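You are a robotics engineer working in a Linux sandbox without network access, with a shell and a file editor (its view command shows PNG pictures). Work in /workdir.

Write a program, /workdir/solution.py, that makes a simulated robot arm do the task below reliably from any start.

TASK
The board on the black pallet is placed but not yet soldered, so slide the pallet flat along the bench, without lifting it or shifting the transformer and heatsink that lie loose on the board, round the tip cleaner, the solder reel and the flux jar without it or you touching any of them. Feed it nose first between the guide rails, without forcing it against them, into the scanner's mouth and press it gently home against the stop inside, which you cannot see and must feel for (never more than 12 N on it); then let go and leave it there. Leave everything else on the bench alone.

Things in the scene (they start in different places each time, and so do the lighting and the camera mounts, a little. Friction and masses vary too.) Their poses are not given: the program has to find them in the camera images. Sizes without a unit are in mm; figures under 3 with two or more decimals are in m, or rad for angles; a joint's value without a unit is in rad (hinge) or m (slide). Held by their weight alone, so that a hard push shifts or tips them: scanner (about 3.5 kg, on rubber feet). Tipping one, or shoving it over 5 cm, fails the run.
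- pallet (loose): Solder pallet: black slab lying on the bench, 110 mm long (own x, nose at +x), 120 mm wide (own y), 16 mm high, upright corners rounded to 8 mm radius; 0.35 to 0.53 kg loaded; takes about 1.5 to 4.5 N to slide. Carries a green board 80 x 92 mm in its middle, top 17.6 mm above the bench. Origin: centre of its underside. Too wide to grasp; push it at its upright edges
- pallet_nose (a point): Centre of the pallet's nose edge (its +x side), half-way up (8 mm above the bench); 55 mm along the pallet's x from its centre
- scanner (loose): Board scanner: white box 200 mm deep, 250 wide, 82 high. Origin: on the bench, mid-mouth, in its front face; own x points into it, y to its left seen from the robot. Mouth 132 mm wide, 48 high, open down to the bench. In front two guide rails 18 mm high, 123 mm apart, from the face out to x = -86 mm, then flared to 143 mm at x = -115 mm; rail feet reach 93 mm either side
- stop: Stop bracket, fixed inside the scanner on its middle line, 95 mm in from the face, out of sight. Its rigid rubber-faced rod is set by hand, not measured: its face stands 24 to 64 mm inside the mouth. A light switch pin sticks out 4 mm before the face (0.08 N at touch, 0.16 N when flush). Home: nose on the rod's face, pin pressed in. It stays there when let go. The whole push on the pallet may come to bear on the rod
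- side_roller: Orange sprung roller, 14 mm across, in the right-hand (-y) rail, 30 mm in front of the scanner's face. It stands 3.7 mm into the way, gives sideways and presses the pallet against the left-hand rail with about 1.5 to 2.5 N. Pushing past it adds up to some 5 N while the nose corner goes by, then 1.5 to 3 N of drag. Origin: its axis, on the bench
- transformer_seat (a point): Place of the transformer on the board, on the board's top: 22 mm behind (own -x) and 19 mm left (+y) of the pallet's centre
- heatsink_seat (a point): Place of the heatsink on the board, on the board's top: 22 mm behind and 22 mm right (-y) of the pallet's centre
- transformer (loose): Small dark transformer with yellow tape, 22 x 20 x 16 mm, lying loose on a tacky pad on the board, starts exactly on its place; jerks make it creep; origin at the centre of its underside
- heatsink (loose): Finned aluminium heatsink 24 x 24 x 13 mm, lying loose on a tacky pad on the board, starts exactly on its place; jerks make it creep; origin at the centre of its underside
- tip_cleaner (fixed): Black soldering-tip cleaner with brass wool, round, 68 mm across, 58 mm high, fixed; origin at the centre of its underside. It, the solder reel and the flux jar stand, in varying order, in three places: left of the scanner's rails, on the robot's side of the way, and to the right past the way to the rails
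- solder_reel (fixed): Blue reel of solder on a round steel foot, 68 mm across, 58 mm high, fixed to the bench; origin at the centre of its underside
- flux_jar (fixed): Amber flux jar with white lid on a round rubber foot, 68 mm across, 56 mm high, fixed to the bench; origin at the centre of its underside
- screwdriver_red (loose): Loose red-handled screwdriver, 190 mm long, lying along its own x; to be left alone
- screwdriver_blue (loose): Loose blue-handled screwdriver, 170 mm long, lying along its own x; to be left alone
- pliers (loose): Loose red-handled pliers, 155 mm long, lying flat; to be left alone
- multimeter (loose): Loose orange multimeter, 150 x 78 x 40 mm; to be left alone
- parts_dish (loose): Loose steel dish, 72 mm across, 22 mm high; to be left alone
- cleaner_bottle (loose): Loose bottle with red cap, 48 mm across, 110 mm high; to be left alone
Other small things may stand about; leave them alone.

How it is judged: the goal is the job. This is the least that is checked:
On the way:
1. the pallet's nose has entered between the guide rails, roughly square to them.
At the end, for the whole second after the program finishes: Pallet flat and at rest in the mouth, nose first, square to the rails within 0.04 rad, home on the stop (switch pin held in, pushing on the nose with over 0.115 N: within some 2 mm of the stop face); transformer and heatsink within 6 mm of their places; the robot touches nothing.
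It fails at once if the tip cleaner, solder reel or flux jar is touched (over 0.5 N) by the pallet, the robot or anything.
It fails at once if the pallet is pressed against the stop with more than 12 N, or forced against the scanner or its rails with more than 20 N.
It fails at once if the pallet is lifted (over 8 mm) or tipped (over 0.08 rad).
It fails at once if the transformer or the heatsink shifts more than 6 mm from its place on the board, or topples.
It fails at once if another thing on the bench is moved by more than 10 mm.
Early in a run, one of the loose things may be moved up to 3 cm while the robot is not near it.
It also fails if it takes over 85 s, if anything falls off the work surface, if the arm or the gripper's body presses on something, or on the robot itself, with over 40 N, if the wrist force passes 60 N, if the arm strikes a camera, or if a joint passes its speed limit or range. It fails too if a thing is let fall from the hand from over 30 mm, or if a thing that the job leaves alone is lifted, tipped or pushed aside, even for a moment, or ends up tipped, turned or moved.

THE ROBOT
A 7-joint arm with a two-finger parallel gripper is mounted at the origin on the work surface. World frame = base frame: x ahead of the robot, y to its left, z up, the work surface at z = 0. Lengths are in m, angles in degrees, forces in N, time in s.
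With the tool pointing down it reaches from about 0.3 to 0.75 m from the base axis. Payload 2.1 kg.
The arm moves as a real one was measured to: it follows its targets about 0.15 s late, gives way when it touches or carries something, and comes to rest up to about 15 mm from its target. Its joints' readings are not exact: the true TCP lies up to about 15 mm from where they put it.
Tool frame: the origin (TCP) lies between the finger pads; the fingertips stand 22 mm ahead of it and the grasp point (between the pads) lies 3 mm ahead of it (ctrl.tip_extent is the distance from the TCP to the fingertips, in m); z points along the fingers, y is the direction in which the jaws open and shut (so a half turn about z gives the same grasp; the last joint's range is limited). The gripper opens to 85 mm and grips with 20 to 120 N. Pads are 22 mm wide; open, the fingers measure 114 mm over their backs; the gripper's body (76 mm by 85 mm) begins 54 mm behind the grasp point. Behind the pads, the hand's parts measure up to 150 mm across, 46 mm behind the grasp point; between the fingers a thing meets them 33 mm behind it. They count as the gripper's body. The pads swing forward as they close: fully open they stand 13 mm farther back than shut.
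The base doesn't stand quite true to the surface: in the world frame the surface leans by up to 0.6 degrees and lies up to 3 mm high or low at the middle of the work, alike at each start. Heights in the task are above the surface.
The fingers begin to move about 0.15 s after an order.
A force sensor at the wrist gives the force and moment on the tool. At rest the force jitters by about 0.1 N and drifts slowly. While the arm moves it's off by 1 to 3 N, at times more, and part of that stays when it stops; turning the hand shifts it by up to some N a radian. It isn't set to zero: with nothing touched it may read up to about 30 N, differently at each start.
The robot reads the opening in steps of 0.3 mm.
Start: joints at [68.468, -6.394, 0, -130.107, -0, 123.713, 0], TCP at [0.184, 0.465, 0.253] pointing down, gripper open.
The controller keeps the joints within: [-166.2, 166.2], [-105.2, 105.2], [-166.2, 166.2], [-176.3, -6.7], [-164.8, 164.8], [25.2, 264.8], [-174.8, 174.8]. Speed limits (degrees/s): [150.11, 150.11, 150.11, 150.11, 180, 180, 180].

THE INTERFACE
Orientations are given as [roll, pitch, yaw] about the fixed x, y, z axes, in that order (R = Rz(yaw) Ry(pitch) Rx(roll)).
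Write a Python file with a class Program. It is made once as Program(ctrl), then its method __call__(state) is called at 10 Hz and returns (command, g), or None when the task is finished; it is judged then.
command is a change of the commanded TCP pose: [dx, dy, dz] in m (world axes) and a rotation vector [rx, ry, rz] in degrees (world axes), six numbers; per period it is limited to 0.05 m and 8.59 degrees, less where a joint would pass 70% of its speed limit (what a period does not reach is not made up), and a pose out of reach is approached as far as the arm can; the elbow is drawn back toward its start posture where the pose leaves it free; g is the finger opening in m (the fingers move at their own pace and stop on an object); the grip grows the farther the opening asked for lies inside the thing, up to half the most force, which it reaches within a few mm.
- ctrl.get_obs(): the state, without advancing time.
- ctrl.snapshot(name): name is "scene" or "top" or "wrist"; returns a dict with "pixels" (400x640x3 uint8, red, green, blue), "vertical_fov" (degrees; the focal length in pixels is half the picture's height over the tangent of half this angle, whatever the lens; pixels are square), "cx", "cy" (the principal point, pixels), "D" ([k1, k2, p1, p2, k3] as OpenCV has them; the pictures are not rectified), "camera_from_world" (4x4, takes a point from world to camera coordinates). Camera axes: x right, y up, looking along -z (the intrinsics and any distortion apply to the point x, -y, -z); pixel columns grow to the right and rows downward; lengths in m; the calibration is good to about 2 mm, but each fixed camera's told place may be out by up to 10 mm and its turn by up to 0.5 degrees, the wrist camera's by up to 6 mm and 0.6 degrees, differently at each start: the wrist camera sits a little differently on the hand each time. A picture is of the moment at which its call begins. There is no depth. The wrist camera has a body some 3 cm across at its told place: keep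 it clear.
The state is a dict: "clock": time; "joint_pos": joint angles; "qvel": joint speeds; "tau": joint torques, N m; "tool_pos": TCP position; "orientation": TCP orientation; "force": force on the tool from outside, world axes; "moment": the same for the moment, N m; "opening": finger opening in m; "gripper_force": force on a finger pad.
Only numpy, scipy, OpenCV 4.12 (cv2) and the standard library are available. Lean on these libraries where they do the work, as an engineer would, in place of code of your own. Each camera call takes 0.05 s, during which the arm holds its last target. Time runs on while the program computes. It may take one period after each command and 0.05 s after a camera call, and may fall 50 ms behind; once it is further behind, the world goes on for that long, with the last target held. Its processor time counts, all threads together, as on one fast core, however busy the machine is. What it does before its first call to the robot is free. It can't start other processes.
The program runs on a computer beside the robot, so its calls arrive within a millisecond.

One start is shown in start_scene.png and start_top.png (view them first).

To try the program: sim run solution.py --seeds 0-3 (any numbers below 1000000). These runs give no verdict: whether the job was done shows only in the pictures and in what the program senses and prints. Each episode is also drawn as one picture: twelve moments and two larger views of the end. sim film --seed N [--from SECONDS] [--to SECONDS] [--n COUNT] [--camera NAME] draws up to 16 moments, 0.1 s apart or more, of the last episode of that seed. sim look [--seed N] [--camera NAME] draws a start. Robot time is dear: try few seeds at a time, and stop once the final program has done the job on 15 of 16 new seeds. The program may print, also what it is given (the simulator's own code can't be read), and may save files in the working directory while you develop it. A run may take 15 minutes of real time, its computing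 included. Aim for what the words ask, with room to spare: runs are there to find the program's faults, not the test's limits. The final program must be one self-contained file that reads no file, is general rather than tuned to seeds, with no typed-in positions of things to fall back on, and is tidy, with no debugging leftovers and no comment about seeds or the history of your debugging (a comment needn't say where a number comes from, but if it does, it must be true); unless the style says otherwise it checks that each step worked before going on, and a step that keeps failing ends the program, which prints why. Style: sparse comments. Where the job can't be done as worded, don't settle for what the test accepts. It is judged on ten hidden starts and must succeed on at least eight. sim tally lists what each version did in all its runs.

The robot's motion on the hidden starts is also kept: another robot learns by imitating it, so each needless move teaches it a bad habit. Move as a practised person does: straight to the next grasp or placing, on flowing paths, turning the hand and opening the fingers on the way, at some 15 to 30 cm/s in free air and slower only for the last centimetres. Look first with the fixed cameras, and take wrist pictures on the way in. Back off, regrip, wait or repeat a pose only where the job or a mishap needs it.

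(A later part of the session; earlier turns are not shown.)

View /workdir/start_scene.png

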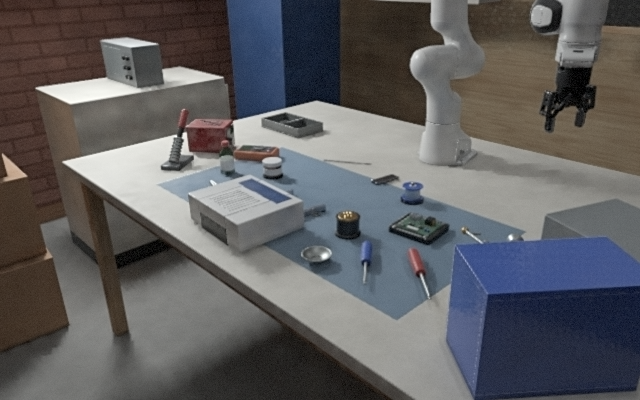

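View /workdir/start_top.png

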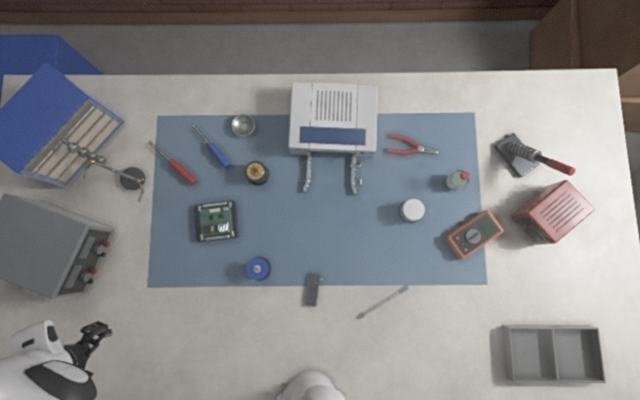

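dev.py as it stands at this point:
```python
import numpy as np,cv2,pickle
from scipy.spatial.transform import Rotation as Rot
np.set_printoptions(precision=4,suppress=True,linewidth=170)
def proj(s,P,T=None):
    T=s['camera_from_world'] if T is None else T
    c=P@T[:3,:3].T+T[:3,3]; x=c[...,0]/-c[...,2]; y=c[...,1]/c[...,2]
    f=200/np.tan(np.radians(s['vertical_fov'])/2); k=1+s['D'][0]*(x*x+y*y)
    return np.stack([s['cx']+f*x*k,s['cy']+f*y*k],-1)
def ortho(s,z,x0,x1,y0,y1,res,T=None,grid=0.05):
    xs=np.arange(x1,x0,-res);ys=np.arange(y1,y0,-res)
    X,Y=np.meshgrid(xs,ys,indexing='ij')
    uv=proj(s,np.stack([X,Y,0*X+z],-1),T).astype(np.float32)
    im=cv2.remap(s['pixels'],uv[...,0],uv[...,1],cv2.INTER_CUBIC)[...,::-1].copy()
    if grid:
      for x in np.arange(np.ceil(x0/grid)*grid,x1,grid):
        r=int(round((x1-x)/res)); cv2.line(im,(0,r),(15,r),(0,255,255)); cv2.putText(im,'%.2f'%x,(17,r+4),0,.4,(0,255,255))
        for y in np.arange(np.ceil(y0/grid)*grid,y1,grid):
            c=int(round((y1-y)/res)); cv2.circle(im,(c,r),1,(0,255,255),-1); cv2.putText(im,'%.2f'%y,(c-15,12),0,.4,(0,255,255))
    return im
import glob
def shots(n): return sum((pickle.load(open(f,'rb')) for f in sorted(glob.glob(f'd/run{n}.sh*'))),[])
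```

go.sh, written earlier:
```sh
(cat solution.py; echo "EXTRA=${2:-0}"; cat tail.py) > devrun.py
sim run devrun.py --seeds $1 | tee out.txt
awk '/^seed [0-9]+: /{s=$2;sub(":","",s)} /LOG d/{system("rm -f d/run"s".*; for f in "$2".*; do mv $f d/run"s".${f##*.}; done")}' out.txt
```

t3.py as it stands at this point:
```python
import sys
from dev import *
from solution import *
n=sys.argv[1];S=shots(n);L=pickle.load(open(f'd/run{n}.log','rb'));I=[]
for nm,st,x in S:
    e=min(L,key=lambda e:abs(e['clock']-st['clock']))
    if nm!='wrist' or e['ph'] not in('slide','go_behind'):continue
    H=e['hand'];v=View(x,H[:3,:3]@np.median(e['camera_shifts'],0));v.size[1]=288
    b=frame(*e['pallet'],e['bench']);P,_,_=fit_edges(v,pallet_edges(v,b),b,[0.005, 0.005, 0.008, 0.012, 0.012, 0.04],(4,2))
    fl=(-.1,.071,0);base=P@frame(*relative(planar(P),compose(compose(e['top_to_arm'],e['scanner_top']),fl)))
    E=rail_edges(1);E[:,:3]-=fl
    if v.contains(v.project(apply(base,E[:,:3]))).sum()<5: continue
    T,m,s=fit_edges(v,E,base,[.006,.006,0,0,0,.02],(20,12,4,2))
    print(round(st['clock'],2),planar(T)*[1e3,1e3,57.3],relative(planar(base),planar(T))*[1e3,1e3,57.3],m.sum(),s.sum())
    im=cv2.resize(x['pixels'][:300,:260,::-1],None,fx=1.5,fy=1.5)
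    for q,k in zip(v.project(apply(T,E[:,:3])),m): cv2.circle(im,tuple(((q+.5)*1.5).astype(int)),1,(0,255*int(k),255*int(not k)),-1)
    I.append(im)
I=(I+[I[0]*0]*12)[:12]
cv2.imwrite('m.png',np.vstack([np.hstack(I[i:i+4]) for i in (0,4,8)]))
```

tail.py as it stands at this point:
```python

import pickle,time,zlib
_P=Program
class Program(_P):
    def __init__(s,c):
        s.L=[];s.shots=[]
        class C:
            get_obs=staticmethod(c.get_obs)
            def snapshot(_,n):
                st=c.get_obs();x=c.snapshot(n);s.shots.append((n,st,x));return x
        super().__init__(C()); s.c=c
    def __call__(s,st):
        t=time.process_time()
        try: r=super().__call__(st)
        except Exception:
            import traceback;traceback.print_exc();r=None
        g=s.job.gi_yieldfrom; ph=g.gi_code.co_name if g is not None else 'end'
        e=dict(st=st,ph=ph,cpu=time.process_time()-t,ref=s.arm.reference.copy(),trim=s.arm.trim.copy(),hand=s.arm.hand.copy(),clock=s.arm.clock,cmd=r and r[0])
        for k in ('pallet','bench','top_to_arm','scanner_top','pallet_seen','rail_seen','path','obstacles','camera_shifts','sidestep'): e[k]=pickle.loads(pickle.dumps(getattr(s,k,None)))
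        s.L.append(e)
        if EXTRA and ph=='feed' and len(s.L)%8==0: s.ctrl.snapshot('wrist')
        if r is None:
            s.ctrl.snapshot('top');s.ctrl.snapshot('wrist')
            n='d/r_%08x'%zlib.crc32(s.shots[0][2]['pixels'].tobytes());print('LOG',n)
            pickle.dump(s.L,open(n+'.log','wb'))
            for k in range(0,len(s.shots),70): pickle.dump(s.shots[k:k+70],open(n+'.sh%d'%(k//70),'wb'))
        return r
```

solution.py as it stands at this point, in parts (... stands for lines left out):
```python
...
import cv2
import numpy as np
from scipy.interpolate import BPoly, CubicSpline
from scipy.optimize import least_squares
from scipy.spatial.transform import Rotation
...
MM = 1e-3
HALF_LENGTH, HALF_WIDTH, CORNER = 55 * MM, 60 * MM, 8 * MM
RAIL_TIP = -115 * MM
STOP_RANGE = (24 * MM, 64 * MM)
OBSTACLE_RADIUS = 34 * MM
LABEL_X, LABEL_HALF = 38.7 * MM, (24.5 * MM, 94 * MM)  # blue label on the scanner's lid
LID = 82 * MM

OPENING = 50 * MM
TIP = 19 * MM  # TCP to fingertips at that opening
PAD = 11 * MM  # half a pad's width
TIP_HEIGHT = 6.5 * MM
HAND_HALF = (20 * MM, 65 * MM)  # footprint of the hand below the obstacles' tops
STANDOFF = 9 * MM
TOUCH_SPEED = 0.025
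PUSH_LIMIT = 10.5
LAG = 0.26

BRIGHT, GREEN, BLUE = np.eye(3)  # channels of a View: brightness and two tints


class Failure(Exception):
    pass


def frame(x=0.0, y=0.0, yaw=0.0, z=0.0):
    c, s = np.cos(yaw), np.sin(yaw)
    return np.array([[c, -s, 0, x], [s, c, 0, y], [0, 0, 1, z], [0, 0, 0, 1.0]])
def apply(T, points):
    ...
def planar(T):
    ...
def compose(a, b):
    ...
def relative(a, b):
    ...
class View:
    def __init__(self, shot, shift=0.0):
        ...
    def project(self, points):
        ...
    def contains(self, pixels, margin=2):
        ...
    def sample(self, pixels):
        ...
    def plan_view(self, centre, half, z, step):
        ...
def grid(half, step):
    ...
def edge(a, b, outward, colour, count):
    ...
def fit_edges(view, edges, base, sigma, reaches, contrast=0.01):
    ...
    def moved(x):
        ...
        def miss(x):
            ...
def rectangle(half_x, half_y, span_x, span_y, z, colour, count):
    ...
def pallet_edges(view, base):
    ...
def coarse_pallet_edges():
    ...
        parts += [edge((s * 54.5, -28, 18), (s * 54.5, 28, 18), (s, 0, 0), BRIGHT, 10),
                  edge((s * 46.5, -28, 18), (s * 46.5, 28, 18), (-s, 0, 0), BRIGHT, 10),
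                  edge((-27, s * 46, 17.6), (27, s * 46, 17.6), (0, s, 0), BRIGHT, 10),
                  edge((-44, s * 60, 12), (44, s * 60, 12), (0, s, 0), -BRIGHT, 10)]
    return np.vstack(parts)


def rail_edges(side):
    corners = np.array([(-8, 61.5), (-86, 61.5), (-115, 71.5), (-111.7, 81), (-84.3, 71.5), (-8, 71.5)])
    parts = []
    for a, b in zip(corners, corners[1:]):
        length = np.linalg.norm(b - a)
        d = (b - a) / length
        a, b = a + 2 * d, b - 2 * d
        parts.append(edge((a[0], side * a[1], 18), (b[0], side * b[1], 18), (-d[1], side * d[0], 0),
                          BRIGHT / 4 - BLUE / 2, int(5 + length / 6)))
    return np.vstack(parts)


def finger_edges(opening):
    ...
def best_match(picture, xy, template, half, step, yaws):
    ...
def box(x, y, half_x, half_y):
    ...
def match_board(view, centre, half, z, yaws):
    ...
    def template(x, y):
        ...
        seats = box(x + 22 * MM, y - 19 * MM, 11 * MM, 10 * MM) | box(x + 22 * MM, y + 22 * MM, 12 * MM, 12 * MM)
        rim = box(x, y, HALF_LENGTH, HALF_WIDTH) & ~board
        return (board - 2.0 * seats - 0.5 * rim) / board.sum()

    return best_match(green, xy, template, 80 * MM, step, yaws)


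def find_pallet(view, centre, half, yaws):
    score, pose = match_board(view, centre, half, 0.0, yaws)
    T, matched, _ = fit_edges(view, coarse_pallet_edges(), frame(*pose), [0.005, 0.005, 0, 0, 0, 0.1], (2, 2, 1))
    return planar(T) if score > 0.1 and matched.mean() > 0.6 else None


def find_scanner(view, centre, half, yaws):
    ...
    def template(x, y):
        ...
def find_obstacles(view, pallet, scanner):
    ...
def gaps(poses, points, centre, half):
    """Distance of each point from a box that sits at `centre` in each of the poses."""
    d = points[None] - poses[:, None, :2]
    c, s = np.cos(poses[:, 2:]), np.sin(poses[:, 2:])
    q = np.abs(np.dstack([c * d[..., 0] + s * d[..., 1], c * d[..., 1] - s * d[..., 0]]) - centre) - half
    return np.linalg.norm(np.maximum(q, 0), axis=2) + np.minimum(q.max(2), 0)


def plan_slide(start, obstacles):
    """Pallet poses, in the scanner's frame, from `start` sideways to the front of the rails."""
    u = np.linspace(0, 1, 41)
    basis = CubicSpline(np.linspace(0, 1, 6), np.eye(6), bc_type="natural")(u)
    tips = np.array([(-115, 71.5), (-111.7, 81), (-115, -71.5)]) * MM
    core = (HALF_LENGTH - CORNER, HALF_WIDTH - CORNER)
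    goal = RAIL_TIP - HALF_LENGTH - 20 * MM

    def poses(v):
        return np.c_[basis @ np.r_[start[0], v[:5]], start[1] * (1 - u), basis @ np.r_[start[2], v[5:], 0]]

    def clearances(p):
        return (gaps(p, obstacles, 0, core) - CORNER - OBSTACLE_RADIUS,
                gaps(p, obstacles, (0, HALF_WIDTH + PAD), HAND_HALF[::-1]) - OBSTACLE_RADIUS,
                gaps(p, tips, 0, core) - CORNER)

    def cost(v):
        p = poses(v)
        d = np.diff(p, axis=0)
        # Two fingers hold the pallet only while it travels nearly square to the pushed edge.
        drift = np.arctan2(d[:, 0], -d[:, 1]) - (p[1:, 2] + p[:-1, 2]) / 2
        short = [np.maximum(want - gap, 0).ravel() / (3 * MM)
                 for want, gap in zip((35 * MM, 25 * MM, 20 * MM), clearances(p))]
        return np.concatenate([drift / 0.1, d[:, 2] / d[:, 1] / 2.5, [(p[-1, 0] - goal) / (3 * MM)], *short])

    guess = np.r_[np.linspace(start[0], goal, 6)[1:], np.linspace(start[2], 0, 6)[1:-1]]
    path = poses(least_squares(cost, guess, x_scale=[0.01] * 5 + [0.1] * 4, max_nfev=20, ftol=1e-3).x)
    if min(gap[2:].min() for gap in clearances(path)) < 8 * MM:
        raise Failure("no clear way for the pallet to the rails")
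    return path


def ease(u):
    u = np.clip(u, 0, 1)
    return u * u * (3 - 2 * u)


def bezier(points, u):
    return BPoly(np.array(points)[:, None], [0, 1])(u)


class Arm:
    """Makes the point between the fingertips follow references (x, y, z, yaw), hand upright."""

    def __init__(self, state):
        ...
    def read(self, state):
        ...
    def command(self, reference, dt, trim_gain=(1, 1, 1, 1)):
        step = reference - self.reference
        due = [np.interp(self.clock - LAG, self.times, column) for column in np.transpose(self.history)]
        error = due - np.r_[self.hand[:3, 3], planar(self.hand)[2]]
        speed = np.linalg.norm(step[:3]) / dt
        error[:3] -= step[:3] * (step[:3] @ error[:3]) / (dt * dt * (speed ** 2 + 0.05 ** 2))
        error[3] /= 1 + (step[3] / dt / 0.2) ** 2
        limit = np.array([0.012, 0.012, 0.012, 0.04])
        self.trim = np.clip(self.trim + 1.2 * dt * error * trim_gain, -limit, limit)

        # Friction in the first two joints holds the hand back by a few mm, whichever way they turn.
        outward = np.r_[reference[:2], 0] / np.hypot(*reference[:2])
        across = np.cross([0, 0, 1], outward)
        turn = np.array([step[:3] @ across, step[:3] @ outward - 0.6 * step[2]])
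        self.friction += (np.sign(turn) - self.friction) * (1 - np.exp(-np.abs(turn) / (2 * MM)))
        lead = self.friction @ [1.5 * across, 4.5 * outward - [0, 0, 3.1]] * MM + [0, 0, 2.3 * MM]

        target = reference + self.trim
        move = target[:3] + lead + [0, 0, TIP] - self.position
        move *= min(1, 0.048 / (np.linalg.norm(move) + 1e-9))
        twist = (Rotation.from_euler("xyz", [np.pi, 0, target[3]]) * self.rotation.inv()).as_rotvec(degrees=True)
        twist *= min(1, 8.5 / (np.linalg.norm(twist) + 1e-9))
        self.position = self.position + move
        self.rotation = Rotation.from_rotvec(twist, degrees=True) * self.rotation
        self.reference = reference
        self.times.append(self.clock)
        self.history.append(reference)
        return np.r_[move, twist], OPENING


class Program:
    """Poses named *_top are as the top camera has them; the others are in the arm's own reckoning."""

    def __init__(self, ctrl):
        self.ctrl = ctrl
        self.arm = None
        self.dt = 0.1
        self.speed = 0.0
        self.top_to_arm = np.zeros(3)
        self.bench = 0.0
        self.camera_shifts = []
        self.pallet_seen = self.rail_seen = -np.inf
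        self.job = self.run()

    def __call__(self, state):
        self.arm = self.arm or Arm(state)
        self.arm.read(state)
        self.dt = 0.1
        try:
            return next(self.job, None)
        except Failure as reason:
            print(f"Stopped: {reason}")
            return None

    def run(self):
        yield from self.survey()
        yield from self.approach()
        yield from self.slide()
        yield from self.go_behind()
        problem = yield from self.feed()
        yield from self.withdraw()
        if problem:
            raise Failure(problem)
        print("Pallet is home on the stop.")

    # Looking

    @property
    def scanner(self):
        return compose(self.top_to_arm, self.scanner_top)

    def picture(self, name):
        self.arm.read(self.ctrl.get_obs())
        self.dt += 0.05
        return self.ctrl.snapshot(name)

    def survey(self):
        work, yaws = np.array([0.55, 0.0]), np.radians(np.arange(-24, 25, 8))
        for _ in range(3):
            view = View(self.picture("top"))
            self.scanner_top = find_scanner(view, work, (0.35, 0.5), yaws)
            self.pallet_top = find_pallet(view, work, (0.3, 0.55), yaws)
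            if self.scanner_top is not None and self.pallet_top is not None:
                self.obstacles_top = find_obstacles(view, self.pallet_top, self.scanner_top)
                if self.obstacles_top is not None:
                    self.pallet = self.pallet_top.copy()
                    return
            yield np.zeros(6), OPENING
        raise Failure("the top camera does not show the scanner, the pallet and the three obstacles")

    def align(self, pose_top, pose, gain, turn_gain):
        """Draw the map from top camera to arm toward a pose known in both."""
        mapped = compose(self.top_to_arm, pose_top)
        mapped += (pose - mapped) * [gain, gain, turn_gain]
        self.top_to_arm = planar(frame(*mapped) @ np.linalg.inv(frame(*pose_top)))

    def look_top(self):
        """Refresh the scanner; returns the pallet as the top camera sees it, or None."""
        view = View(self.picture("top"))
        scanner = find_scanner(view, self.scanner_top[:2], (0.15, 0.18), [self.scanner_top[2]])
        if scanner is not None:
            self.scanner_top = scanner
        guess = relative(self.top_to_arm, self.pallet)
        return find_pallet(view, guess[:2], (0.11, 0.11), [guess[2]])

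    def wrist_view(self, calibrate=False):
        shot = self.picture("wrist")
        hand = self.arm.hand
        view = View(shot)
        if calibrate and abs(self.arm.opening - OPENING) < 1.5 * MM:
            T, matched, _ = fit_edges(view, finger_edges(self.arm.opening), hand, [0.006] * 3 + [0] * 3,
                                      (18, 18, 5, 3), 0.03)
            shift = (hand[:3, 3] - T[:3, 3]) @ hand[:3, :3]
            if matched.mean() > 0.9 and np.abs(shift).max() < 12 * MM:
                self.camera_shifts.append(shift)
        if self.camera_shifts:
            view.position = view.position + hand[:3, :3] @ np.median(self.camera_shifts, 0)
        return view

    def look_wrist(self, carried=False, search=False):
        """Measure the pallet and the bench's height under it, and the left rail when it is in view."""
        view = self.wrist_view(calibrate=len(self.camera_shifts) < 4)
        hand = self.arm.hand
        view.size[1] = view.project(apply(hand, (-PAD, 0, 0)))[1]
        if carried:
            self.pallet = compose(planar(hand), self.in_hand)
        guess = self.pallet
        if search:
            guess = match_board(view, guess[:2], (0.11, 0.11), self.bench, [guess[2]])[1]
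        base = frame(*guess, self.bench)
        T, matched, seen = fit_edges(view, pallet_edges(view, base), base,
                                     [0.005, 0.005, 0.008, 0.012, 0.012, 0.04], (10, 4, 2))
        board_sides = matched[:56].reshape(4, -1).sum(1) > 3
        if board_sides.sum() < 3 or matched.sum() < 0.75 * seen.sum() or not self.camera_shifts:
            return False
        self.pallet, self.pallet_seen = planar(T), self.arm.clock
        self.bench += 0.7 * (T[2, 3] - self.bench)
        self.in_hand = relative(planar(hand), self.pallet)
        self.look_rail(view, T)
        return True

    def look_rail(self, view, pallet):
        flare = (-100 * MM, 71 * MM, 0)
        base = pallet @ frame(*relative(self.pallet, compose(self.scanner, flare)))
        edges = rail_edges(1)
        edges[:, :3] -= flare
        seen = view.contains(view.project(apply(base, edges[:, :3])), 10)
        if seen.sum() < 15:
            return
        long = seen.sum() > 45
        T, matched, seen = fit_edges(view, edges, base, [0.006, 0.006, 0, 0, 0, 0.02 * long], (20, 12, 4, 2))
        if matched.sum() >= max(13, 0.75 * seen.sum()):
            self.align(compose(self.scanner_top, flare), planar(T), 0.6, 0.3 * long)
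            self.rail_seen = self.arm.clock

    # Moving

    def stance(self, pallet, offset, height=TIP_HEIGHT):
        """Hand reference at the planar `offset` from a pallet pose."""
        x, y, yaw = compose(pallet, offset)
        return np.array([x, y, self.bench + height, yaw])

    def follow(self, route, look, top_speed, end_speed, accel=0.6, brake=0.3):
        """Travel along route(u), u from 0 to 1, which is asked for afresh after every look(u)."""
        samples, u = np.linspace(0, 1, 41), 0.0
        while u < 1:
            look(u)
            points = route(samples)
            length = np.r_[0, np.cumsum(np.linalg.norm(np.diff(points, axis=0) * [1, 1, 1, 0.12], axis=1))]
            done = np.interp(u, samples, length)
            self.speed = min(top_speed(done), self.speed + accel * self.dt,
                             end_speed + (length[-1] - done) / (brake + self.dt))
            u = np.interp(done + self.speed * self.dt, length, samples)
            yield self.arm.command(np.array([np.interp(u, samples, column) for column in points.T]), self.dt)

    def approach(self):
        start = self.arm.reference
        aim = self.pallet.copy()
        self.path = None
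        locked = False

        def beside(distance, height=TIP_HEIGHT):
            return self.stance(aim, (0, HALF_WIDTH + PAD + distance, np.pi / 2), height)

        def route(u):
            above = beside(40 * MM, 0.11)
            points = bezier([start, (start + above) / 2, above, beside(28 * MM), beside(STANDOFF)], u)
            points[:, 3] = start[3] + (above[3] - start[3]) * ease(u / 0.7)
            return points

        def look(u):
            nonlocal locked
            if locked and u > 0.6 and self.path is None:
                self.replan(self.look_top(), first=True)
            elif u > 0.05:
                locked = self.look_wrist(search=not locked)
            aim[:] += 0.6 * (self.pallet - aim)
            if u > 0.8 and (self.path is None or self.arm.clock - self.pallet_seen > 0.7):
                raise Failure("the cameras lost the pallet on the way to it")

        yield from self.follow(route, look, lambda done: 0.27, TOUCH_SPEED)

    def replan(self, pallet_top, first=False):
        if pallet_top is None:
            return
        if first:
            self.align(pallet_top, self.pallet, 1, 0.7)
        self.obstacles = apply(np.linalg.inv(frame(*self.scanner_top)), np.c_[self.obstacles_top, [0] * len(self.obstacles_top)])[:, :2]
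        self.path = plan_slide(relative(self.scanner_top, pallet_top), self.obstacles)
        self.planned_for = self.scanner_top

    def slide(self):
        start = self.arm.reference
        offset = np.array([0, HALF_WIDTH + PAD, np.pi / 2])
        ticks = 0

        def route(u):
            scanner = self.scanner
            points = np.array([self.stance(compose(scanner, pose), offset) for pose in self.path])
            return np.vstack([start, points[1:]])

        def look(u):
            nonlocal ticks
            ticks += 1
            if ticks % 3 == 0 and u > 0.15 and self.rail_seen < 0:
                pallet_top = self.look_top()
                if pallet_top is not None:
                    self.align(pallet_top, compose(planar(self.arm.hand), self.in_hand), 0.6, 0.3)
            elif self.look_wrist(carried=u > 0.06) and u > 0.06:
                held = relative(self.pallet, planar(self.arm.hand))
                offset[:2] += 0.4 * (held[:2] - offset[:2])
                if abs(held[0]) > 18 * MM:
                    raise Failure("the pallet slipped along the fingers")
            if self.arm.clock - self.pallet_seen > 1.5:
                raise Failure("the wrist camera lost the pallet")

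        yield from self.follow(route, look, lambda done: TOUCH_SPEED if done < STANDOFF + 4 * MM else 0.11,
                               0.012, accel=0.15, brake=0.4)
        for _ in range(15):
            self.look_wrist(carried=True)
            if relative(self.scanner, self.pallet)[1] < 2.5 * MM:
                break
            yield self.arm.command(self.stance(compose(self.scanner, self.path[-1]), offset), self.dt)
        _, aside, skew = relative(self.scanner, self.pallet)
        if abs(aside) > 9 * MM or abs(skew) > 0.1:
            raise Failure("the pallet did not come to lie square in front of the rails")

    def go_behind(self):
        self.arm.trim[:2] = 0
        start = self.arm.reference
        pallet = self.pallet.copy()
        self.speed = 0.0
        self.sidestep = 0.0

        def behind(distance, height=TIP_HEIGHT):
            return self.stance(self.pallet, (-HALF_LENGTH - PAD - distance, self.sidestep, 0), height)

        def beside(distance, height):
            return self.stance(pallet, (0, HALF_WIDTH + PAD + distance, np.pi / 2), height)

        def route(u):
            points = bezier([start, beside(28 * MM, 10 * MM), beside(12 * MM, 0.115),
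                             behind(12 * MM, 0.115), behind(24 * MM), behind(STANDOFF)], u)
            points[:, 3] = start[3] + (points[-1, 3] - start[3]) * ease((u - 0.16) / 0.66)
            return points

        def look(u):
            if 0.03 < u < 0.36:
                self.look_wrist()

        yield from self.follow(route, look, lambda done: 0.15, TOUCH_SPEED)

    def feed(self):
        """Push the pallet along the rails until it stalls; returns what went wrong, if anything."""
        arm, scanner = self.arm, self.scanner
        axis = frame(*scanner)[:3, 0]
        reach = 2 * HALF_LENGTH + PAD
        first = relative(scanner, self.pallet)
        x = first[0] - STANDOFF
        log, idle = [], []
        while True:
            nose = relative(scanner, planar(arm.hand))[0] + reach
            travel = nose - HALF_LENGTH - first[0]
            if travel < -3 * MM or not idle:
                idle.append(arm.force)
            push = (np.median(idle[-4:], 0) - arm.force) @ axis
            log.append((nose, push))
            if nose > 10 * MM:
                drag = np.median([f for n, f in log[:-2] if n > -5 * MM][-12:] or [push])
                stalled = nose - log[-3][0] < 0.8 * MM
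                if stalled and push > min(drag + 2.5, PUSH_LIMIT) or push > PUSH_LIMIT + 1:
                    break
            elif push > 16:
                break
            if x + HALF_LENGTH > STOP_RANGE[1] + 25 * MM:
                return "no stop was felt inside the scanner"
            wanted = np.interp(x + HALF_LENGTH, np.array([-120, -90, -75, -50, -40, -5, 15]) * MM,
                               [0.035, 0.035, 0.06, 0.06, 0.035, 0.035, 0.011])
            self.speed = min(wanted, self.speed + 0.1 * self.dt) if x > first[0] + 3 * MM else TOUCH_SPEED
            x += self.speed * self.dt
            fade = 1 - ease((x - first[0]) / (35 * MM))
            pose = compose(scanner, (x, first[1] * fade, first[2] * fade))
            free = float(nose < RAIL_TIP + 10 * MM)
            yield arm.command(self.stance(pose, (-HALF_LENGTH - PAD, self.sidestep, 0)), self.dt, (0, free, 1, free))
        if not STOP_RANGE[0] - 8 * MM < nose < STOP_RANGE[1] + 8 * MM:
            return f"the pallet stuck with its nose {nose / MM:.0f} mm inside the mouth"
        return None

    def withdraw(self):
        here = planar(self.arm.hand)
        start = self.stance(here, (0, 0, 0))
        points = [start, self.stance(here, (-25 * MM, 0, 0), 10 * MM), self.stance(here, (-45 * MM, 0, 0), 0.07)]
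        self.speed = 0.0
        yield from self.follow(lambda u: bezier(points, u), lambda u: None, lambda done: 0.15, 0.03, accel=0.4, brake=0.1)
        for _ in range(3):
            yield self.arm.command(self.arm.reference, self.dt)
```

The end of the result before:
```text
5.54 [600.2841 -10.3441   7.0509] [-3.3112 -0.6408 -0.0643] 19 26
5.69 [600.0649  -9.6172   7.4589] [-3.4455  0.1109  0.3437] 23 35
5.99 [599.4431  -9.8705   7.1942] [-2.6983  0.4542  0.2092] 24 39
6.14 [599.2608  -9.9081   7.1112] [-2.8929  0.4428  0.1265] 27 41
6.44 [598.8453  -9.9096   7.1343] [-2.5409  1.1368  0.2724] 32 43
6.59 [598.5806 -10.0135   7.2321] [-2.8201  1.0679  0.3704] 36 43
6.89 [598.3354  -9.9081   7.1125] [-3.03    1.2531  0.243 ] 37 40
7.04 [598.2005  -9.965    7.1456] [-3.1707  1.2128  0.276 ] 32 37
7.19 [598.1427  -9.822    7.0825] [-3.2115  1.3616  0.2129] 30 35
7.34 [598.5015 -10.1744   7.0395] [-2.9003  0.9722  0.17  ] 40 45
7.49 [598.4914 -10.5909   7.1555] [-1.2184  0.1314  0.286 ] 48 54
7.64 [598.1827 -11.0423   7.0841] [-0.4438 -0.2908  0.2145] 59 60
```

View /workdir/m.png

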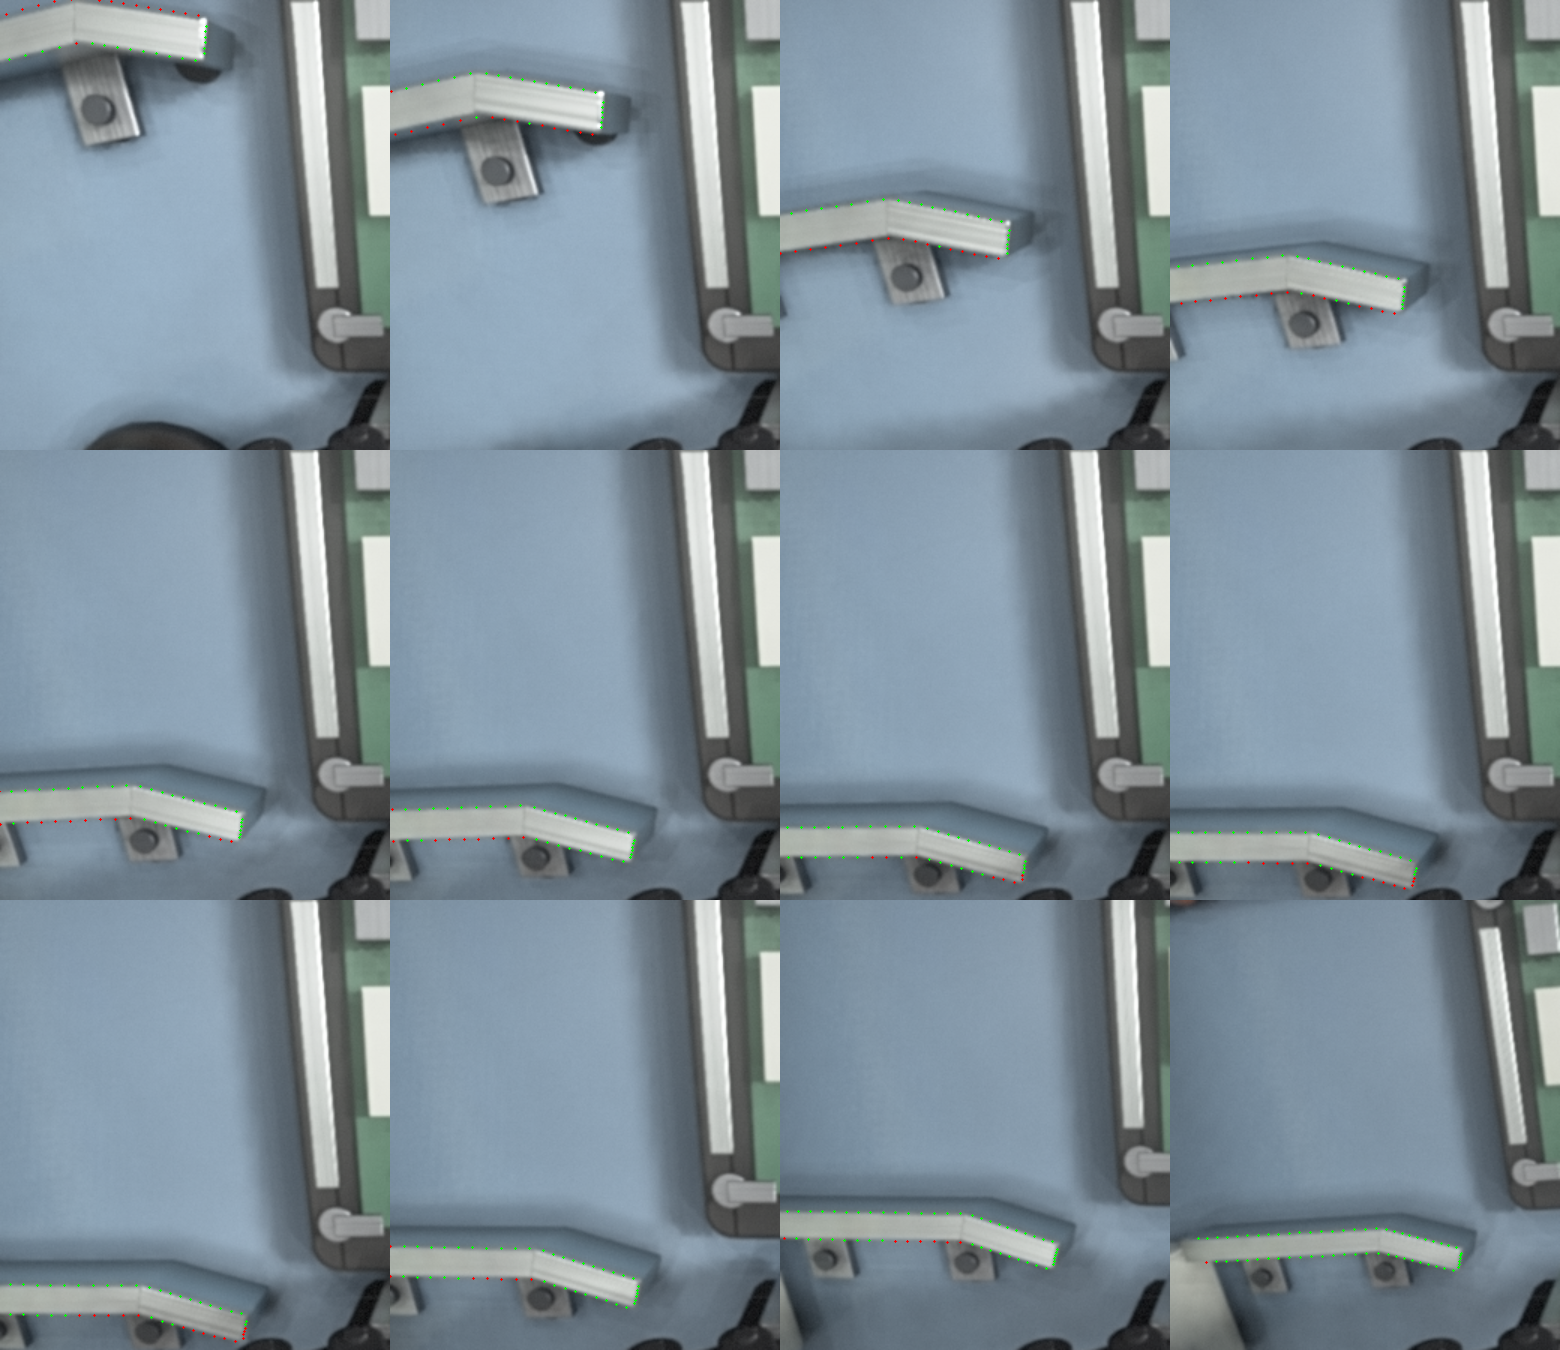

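```bash
cd /workdir; python3 - <<'E'
s=open('solution.py').read()
def rep(a,b):
    global s
    assert s.count(a)==1,(s.count(a),a)
    s=s.replace(a,b)
rep("(-111.7, 81), (-84.3, 71.5), (-8, 71.5)])","(-112, 80.3), (-84.4, 70.8), (-8, 70.8)])")
a=s.index('OPENING = 50');b=s.index('BRIGHT, GREEN')
s=s[:a]+'''OPENING = 50 * MM
TIP = 19 * MM  # TCP to fingertips at that opening
PAD = 11 * MM  # half a pad's width
CONTACT = 12.5 * MM  # from the hand's axis to an edge that it pushes
HAND_HALF = (20 * MM, 65 * MM)  # the hand's footprint below the obstacles' tops
TIP_HEIGHT = 6.5 * MM
STANDOFF = 8 * MM
TOUCH_SPEED = 0.025
LAG = 0.27

PRESS = 2.0  # push beyond the sliding drag that counts as home
STOP_LIMIT, RAIL_LIMIT, BUMP_LIMIT = 10.5, 15.0, 13.0

'''+s[b:]
rep('''def plan_slide(start, obstacles):
    """Pallet poses, in the scanner's frame, from `start` sideways to the front of the rails."""
    u = np.linspace(0, 1, 41)
''','''def plan_slide(start, obstacles, count):
    """Pallet poses, in the scanner's frame, from `start` sideways to the front of the rails."""
    u = np.linspace(0, 1, count)
''')
rep("(0, HALF_WIDTH + PAD), HAND_HALF","(0, HALF_WIDTH + CONTACT), HAND_HALF")
rep("[(-115, 71.5), (-111.7, 81), (-115, -71.5)]","[(-115, 71.5), (-112, 81), (-115, -71.5)]")
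rep("    if min(gap[2:].min() for gap in clearances(path)) < 8 * MM:","    if min(gap[2:].min() for gap in clearances(path)) < 5 * MM:")
rep("        error[3] /= 1 +","        error[:3] /= 1 + (speed / 0.13) ** 2\n        error[3] /= 1 +")
rep("class Failure","SAMPLES = np.linspace(0, 1, 41)\n\n\nclass Failure")
s=s.replace("tints\n\n\nSAMPLES","tints\nSAMPLES")
a=s.index('class Program:')
s=s[:a]+'''class Program:
    """Poses named *_top are as the top camera has them; the others are in the arm's own reckoning."""

    def __init__(self, ctrl):
        self.ctrl = ctrl
        self.arm = None
        self.dt = 0.1
        self.speed = 0.0
        self.scanner_top = self.obstacles_top = self.pallet = self.in_hand = None
        self.top_to_arm = np.zeros(3)
        self.bench = 0.0
        self.sidestep = 0.0
        self.camera_shifts = []
        self.pallet_seen = self.rail_seen = -np.inf
        self.job = self.run()

    def __call__(self, state):
        self.arm = self.arm or Arm(state)
        self.arm.read(state)
        self.dt = 0.1
        try:
            return next(self.job, None)
        except Failure as reason:
            print(f"Stopped: {reason}.")
            return None

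    def run(self):
        yield from self.survey()
        yield from self.approach()
        yield from self.slide()
        yield from self.go_behind()
        for _ in range(3):
            nose = yield from self.feed()
            if nose > STOP_RANGE[0] - 8 * MM:
                break
            yield from self.ease_off()
        yield from self.withdraw()
        if nose <= STOP_RANGE[0] - 8 * MM:
            raise Failure(f"the pallet keeps jamming with its nose at {nose / MM:.0f} mm from the scanner's face")
        if nose > STOP_RANGE[1] + 8 * MM:
            raise Failure("no stop was felt where it should be")
        print(f"The pallet is home on the stop, {nose / MM:.0f} mm inside the mouth.")

    @property
    def scanner(self):
        return compose(self.top_to_arm, self.scanner_top)

    @property
    def obstacles(self):
        """In the scanner's frame."""
        return (self.obstacles_top - self.scanner_top[:2]) @ frame(*self.scanner_top)[:2, :2]

    def picture(self, name):
        self.arm.read(self.ctrl.get_obs())
        self.dt += 0.05
        return self.ctrl.snapshot(name)

    def survey(self):
        reach, yaws = np.array([0.55, 0.0]), np.radians(np.arange(-24, 25, 8))
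        for _ in range(3):
            view = View(self.picture("top"))
            self.scanner_top = find_scanner(view, reach, (0.35, 0.5), yaws)
            self.pallet = find_pallet(view, reach, (0.3, 0.55), yaws)
            if self.scanner_top is not None and self.pallet is not None:
                self.obstacles_top = find_obstacles(view, self.pallet, self.scanner_top)
                if self.obstacles_top is not None:
                    break
            yield np.zeros(6), OPENING
        else:
            raise Failure("the top camera does not show the scanner, the pallet and the three obstacles")
        turned = match_board(view, self.pallet[:2], (0.09, 0.09), 0, self.pallet[2] + np.arange(4) * np.pi / 2)[1]
        if abs(turned[2] - self.pallet[2]) > 1:
            raise Failure("the pallet's nose does not point the scanner's way")

    def align(self, pose_top, pose, gain, turn_gain):
        """Draw the map from top camera to arm toward a pose known in both."""
        mapped = compose(self.top_to_arm, pose_top)
        mapped += (pose - mapped) * [gain, gain, turn_gain]
        self.top_to_arm = planar(frame(*mapped) @ np.linalg.inv(frame(*pose_top)))

    def look_top(self, gain, carried=False):
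        """Find the scanner afresh and tie the top camera to the arm by the pallet; True if that worked."""
        view = View(self.picture("top"))
        scanner = find_scanner(view, self.scanner_top[:2], (0.15, 0.18), [self.scanner_top[2]])
        if scanner is not None:
            self.scanner_top = scanner
        if carried:
            self.pallet = compose(planar(self.arm.hand), self.in_hand)
        if self.rail_seen > 0:
            return False
        guess = relative(self.top_to_arm, self.pallet)
        pallet = find_pallet(view, guess[:2], (0.11, 0.11), [guess[2]])
        if pallet is not None:
            self.align(pallet, self.pallet, gain, gain / 2)
        return pallet is not None

    def wrist_view(self):
        """A wrist picture, with the camera's place on the hand corrected by where it sees the fingertips."""
        view = View(self.picture("wrist"))
        hand = self.arm.hand
        if len(self.camera_shifts) < 5 and abs(self.arm.opening - OPENING) < 0.5 * MM:
            T, matched, _ = fit_edges(view, finger_edges(self.arm.opening), hand, [0.006] * 3 + [0] * 3,
                                      (18, 18, 5, 3), 0.03)
            shift = (hand[:3, 3] - T[:3, 3]) @ hand[:3, :3]
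            if matched.mean() > 0.9 and np.abs(shift).max() < 12 * MM:
                self.camera_shifts.append(shift)
        if not self.camera_shifts:
            return None
        view.position = view.position + hand[:3, :3] @ np.median(self.camera_shifts, 0)
        return view

    def look_wrist(self, carried=False):
        """Measure the pallet, the bench's height under it and, if in view, the left rail; True if that worked."""
        view = self.wrist_view()
        if view is None:
            return False
        hand = self.arm.hand
        tip_row = view.project(apply(hand, (-PAD, 0, 0)))[1]
        view.size[1] = tip_row
        if carried:
            self.pallet = compose(planar(hand), self.in_hand)
        T = fit_pallet(view, self.pallet, self.bench) if self.pallet_seen > 0 else None
        if T is None:
            guess = match_board(view, self.pallet[:2], (0.12, 0.12), self.bench, [self.pallet[2]])[1]
            T = fit_pallet(view, guess, self.bench)
        if T is None:
            return False
        self.pallet, self.pallet_seen = planar(T), self.arm.clock
        self.bench += 0.7 * (T[2, 3] - self.bench)
        self.in_hand = relative(planar(hand), self.pallet)
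        view.size[1] = tip_row + 45
        self.look_rail(view, T)
        return True

    def look_rail(self, view, pallet):
        flare = (-100 * MM, 71 * MM, 0)
        base = pallet @ frame(*relative(self.pallet, compose(self.scanner, flare)))
        edges = rail_edges()
        edges[:, :3] -= flare
        if view.contains(view.project(apply(base, edges[:, :3])), 10).sum() < 25:
            return
        T, matched, seen = fit_edges(view, edges, base, [0.006, 0.006, 0, 0, 0, 0.02], (20, 12, 4, 2))
        if matched.sum() >= max(22, 0.7 * seen.sum()):
            self.align(compose(self.scanner_top, flare), planar(T), 0.6, 0.3)
            self.rail_seen = self.arm.clock

    def stance(self, pose, offset, height=TIP_HEIGHT):
        x, y, yaw = compose(pose, offset)
        return np.array([x, y, self.bench + height, yaw])

    def beside(self, pallet, distance, height=TIP_HEIGHT):
        return self.stance(pallet, (0, HALF_WIDTH + CONTACT + distance, np.pi / 2), height)

    def behind(self, pallet, distance, height=TIP_HEIGHT):
        return self.stance(pallet, (-HALF_LENGTH - CONTACT - distance, self.sidestep, 0), height)

    def follow(self, route, pace, end_speed, accel=0.6, brake=0.3, guard=BUMP_LIMIT):
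        """Travel along the references route(), asked for afresh after every call of pace(share done, metres done).

        pace takes the period's picture and returns the speed allowed.
        """
        u = done = 0.0
        idle = self.arm.force
        while u < 1:
            if np.linalg.norm(self.arm.force - idle) > guard:
                raise Failure("the hand or the pallet ran into something")
            allowed = pace(u, done)
            points = route()
            length = np.r_[0, np.cumsum(np.linalg.norm(np.diff(points, axis=0) * [1, 1, 1, 0.12], axis=1))]
            done = np.interp(u, SAMPLES, length)
            self.speed = min(allowed, self.speed + accel * self.dt, end_speed + (length[-1] - done) / (brake + self.dt))
            done += self.speed * self.dt
            u = np.interp(done, length, SAMPLES)
            yield self.arm.command(np.array([np.interp(u, SAMPLES, column) for column in points.T]), self.dt)

    def approach(self):
        start = self.arm.reference
        aim = self.pallet.copy()
        locked = tied = False
        deadline = self.arm.clock + 8

        def route():
            above = self.beside(aim, 40 * MM, 0.11)
            points = bezier([start, (start + above) / 2, above, self.beside(aim, 28 * MM), self.beside(aim, STANDOFF)])
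            points[:, 3] = start[3] + (above[3] - start[3]) * ease(SAMPLES / 0.7)
            return points

        def pace(u, done):
            nonlocal locked, tied
            if self.arm.clock > deadline:
                raise Failure("the cameras do not show the pallet from close by")
            if locked and not tied and u > 0.5:
                locked = tied = self.look_top(1.0)
            elif u > 0.05:
                locked = self.look_wrist()
            aim[:] += 0.6 * (self.pallet - aim)
            return 0.27 if u < 0.65 or locked and tied else 0.0

        yield from self.follow(route, pace, TOUCH_SPEED)

    def slide(self):
        """Push the pallet by its left edge until it lies on the scanner's axis."""
        start = self.arm.reference
        scanner = self.scanner
        path = plan_slide(relative(scanner, self.pallet), self.obstacles, len(SAMPLES))
        offset = np.array([0, HALF_WIDTH + CONTACT, np.pi / 2])
        ticks = 0

        def route():
            return np.vstack([start] + [self.stance(compose(scanner, pose), offset) for pose in path[1:]])

        def pace(u, done):
            nonlocal ticks, scanner, path
            ticks += 1
            pushing = done > STANDOFF + 10 * MM
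            if ticks % 3 == 0 and u < 0.9:
                self.look_top(0.5 * pushing, pushing)
            elif self.look_wrist(pushing) and pushing:
                held = relative(self.pallet, planar(self.arm.hand))
                offset[0] += 0.3 * (held[0] - offset[0])
                if abs(held[0]) > 20 * MM or abs(held[1] - offset[1]) > 10 * MM:
                    raise Failure("the pallet slipped off the fingers")
            if self.arm.clock - self.pallet_seen > 1.5:
                raise Failure("the wrist camera lost the pallet")

            # Small corrections are eased in; a scanner that has been moved calls for a new path.
            k = np.searchsorted(SAMPLES, u, "right")
            change = compose(self.scanner, path[-1]) - compose(scanner, path[-1])
            if np.hypot(*change[:2]) > 6 * MM and k < len(SAMPLES) - 8:
                path = np.array([relative(self.scanner, compose(scanner, pose)) for pose in path])
                scanner = self.scanner
                path[k:] = plan_slide(path[k], self.obstacles, len(SAMPLES) - k)
            else:
                goal = compose(scanner, path[-1]) + np.clip(change, -1.5 * MM * np.array([1, 1, 4]), 1.5 * MM * np.array([1, 1, 4]))
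                scanner = planar(frame(*goal) @ np.linalg.inv(frame(*path[-1])))
            return TOUCH_SPEED if done < STANDOFF + 4 * MM else 0.11

        yield from self.follow(route, pace, 0.012, accel=0.15, brake=0.4)
        for _ in range(15):
            self.look_wrist(carried=True)
            if relative(self.scanner, self.pallet)[1] < 3.5 * MM:
                break
            yield self.arm.command(self.stance(compose(self.scanner, path[-1]), offset), self.dt)
        _, aside, skew = relative(self.scanner, self.pallet)
        if abs(aside) > 9 * MM or abs(skew) > 0.1:
            raise Failure("the pallet did not come to lie square in front of the rails")

    def go_behind(self):
        """Swing over the pallet's rear corner to its rear edge."""
        self.arm.trim[:2] = 0
        self.speed = 0.0
        start, pallet = self.arm.reference, self.pallet
        lying = relative(self.scanner, pallet)
        room = gaps(lying[None], self.obstacles, (-HALF_LENGTH - CONTACT - 15 * MM, 0), HAND_HALF)[0] - OBSTACLE_RADIUS
        self.sidestep = -np.sign(self.obstacles[room.argmin(), 1]) * np.clip(25 * MM - room.min(), 0, 10 * MM)

        def route():
            points = bezier([start, self.beside(pallet, 28 * MM, 10 * MM), self.beside(pallet, 12 * MM, 0.115),
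                             self.behind(self.pallet, 12 * MM, 0.115), self.behind(self.pallet, 24 * MM),
                             self.behind(self.pallet, STANDOFF)])
            points[:, 3] = start[3] + (points[-1, 3] - start[3]) * ease((SAMPLES - 0.16) / 0.66)
            return points

        def pace(u, done):
            if 0.03 < u < 0.33:
                self.look_wrist()
            return 0.16

        yield from self.follow(route, pace, TOUCH_SPEED)

    def feed(self):
        """Push the pallet along the rails until it is held up; returns how far its nose is inside the mouth."""
        arm, scanner = self.arm, self.scanner
        axis = frame(*scanner)[:3, 0]
        first = relative(scanner, self.pallet)
        x = first[0] - STANDOFF
        idle, noses, drags = [], [], []
        while True:
            nose = relative(scanner, planar(arm.hand))[0] + CONTACT + 2 * HALF_LENGTH
            if nose < first[0] + HALF_LENGTH - 2 * MM or not idle:
                idle.append(arm.force)
            push = (np.median(idle[-4:], 0) - arm.force) @ axis
            noses.append(nose)
            stalled = len(noses) > 2 and nose - noses[-3] < 0.8 * MM
            if nose > -5 * MM and not stalled:
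                drags.append(push)
            if nose > 10 * MM:
                limit = STOP_LIMIT
                if stalled and push > np.median(drags[-12:] or [push]) + PRESS:
                    return nose
            else:
                limit = RAIL_LIMIT
            if push > limit or nose > STOP_RANGE[1] + 10 * MM or x + HALF_LENGTH - nose > 30 * MM:
                return nose

            # Slow for the flare, the roller and the stop, and as the push nears its limit.
            wanted = np.interp(nose + self.speed * LAG, np.array([-90, -75, -55, -45, -5, 14]) * MM,
                               [0.04, 0.06, 0.06, 0.04, 0.04, 0.012])
            wanted = min(wanted, 0.005 + 0.004 * (limit - push), self.speed + 0.1 * self.dt)
            self.speed = wanted if x > first[0] + 3 * MM else min(wanted, TOUCH_SPEED)
            x += self.speed * self.dt
            fade = 1 - ease((x - first[0]) / (35 * MM))
            pose = compose(scanner, (x, first[1] * fade, first[2] * fade))
            steer = float(nose < RAIL_TIP + 10 * MM)
            yield arm.command(self.behind(pose, 0), self.dt, (0, steer, 1, steer))

    def ease_off(self):
        """Take the fingers off a jammed pallet, ready to push again."""
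        self.pallet = compose(planar(self.arm.hand), (HALF_LENGTH + CONTACT, -self.sidestep, 0))
        self.speed = 0.0
        for _ in range(8):
            yield self.arm.command(self.behind(self.pallet, STANDOFF), self.dt)

    def withdraw(self):
        here = planar(self.arm.hand)
        points = bezier([self.stance(here, (0, 0, 0)), self.stance(here, (-25 * MM, 0, 0), 10 * MM),
                         self.stance(here, (-45 * MM, 0, 0), 0.07)])
        self.speed = 0.0
        yield from self.follow(lambda: points, lambda u, done: 0.15, 0.03, accel=0.4, brake=0.1, guard=np.inf)
        for _ in range(3):
            yield self.arm.command(self.arm.reference, self.dt)
'''
rep('''def bezier(points, u):
    return BPoly(np.array(points)[:, None], [0, 1])(u)''','''def bezier(points):
    return BPoly(np.array(points)[:, None], [0, 1])(SAMPLES)''')
rep('def rail_edges(side):\n','def rail_edges():\n    """Outline of the left rail\'s top face."""\n')
rep('''edge((a[0], side * a[1], 18), (b[0], side * b[1], 18), (-d[1], side * d[0], 0),
                          BRIGHT / 4 - BLUE / 2, int(5 + length / 6)))''','''edge((*a, 18), (*b, 18), (-d[1], d[0], 0), BRIGHT / 4 - BLUE / 2, int(5 + length / 6)))''')
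rep('def find_pallet(','''def fit_pallet(view, pose, bench):
    """The pallet's frame in a close view, or None."""
    base = frame(*pose, bench)
    T, matched, seen = fit_edges(view, pallet_edges(view, base), base,
                                 [0.005, 0.005, 0.008, 0.012, 0.012, 0.04], (10, 4, 2))
    board_sides = matched.reshape(8, -1)[:4].sum(1) > 3
    return T if board_sides.sum() >= 3 and matched.sum() >= 0.75 * seen.sum() else None


def find_pallet(''')
open('solution.py','w').write(s)
E
sed -i "s/'path','obstacles',/'obstacles_top',/" tail.py
cat > summ.py <<'E'
import sys
from dev import *
from solution import *
for n in sys.argv[1:]:
    L=pickle.load(open(f'd/run{n}.log','rb'));ph=lambda p:[e for e in L if e['ph']==p]
    Sx=lambda e:compose(e['top_to_arm'],e['scanner_top']);m=np.array([1e3,1e3,57.3])
    sl,gb,fd=ph('slide'),ph('go_behind'),ph('feed')
    if not fd: print(n,'INCOMPLETE');continue
    z=lambda E:[(e['hand'][2,3]-e['bench'])*1e3 for e in E]
    seen=[e for e in sl if e['pallet_seen']==e['clock']];ih=np.array([relative(e['pallet'],planar(e['hand']))*m for e in seen[7:]])
    P=np.array([relative(e['top_to_arm'],e['pallet']) for e in seen]);ob=L[-1]['obstacles_top']
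    H=np.array([relative(e['top_to_arm'],planar(e['hand'])) for e in L if e['hand'][2,3]-e['bench']<.03])
    Ps=np.array([relative(Sx(sl[-1]),e['pallet']) for e in seen]);core=(.047,.052)
    mv=(L[-1]['scanner_top']-L[0]['scanner_top'])*m;pm=(relative(sl[0]['top_to_arm'],sl[0]['pallet'])-L[0]['pallet'])*m
    S=Sx(fd[0]);F=(np.array([e['st']['force'] for e in fd+ph('withdraw')[:2]])-fd[2]['st']['force'])@frame(*S)[:3,:3]
    hs=np.array([relative(S,planar(e['hand']))*m for e in fd]);nose=hs[:,0]+122.5
    print(f"{n}: T{L[-1]['clock']:.1f} cpu{max(e['cpu'] for e in L[1:]):.2f} dtmax{np.diff([e['st']['clock'] for e in L[1:]]).max():.2f} cam",(np.median(L[0-1]['camera_shifts'],0)*1e3).round(1),'map',((Sx(L[-1])-L[-1]['scanner_top'])*m).round(1),'moved S',mv.round(0),'P',pm.round(0))
    print('   slide z %.1f..%.1f'%(min(z(sl)),max(z(sl))),'slip %.1f..%.1f depth %.1f..%.1f yaw %.1f..%.1f'%tuple(np.c_[ih.min(0),ih.max(0)].ravel()),'clear pal %.0f hand %.0f rail %.0f'%((gaps(P,ob,0,core).min()-.042)*1e3,(gaps(H,ob,0,HAND_HALF).min()-.034)*1e3,(gaps(Ps,np.array([[-.115,.0715],[-.112,.081]]),0,core).min()-.008)*1e3),'looks',len(seen),len(sl),'rail',len({e['rail_seen'] for e in L})-1,'end',(relative(S,fd[0]['pallet'])*m).round(1),'step %.0f'%(L[-1]['sidestep']*1e3))
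    k=len(fd);print('   feed z %.1f..%.1f'%(min(z(gb[-4:]+fd)),max(z(fd))),'push flare %.1f roller %.1f drag %.1f peak %.1f'%(-F[:k][nose<-45,0].min(),-F[:k][(nose>-45)&(nose<0),0].min(),-np.median(F[:k][nose>0,0]),-F[-8:,0].min()),'Fy %.1f..%.1f Fz %.1f..%.1f'%(F[:,1].min(),F[:,1].max(),F[:,2].min(),F[:,2].max()),'end',hs[-1].round(1),'nose %.1f'%nose[-1])
E
bash go.sh 2-5 1; python3 summ.py 2 3 4 5
```

```text
seed 2: ran (20.63 s, 0.13 s of it while the program computed)
  peaks (forces smoothed over 0.04 s; joint_speed as a share of its limit): {'wrist_N': 8.1, 'joint_speed': 0.35}
  printed:
    The pallet is home on the stop, 55 mm inside the mouth.
    LOG d/r_78d7c5a0
seed 3: ran (20.28 s, 0.08 s of it while the program computed)
  peaks (forces smoothed over 0.04 s; joint_speed as a share of its limit): {'wrist_N': 8.36, 'joint_speed': 0.34}
  printed:
    The pallet is home on the stop, 47 mm inside the mouth.
    LOG d/r_ba929d9d
seed 4: ran (20.33 s, 0.18 s of it while the program computed)
  peaks (forces smoothed over 0.04 s; joint_speed as a share of its limit): {'wrist_N': 6.98, 'joint_speed': 0.35}
  printed:
    The pallet is home on the stop, 51 mm inside the mouth.
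    LOG d/r_78c209c6
seed 5: ran (20.45 s, 0.25 s of it while the program computed)
  peaks (forces smoothed over 0.04 s; joint_speed as a share of its limit): {'wrist_N': 6.05, 'joint_speed': 0.36}
  printed:
    The pallet is home on the stop, 55 mm inside the mouth.
    LOG d/r_d26a2b1d
seed 2 drawn, picture: /workdir/pics/film_19_2.png
seed 3 drawn, picture: /workdir/pics/film_19_3.png
seed 4 drawn, picture: /workdir/pics/film_19_4.png
seed 5 drawn, picture: /workdir/pics/film_19_5.png
4 run
2: T19.2 cpu0.21 dtmax0.15 cam [-7.3 -2.1  0.1] map [-1.2 -5.1  2.1] moved S [15. 10.  0.] P [-2. -0. -0.]
   slide z 3.9..7.9 slip 0.7..0.9 depth 72.7..72.8 yaw 90.2..90.3 clear pal 48 hand 41 rail 21 looks 23 32 rail 7 end [-190.1    0.3   -0.7] step -0
   feed z 5.8..8.2 push flare 2.6 roller 3.8 drag 3.9 peak 6.5 Fy -2.5..0.7 Fz -0.2..4.7 end [-67.8  -1.7  -0.7] nose 54.7
3: T18.9 cpu0.26 dtmax0.15 cam [-2.4 -1.4 -3.1] map [4.  4.3 2.2] moved S [21. -8. -0.] P [ 5. -1.  1.]
   slide z 4.7..8.6 slip 0.5..0.8 depth 72.4..72.7 yaw 90.0..90.1 clear pal 37 hand 29 rail 17 looks 19 34 rail 8 end [-189.8   -0.7   -0.2] step 0
   feed z 6.1..8.2 push flare 2.5 roller 3.5 drag 3.5 peak 6.2 Fy -2.7..0.1 Fz 0.0..4.9 end [-75.5  -2.5  -0.7] nose 47.0
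4: T18.9 cpu0.22 dtmax0.15 cam [-1.6 -1.3  4.4] map [15.4 -4.7  2.8] moved S [18. -9. -0.] P [ 6. -2.  1.]
   slide z 4.6..7.7 slip 1.3..1.3 depth 72.8..72.9 yaw 89.7..89.7 clear pal 53 hand 47 rail 23 looks 23 31 rail 8 end [-192.4   -1.     0.1] step -0
   feed z 5.9..7.8 push flare 2.5 roller 3.4 drag 3.2 peak 5.6 Fy -2.4..1.0 Fz -0.7..2.3 end [-71.2  -1.3  -0.6] nose 51.3
5: T19.0 cpu0.29 dtmax0.20 cam [ 1.6 -2.8  1.6] map [ 6.9 -2.9  1.3] moved S [-26.  12.  -0.] P [-6. -0.  0.]
   slide z 3.5..7.5 slip -0.5..-0.4 depth 72.7..72.9 yaw 90.3..90.4 clear pal 31 hand 23 rail 14 looks 17 30 rail 10 end [-192.3   -2.8   -0.2] step -0
   feed z 6.0..8.4 push flare 1.9 roller 3.1 drag 2.6 peak 4.9 Fy -2.9..0.2 Fz 0.0..3.5 end [-67.6  -0.3  -0.5] nose 54.9
```

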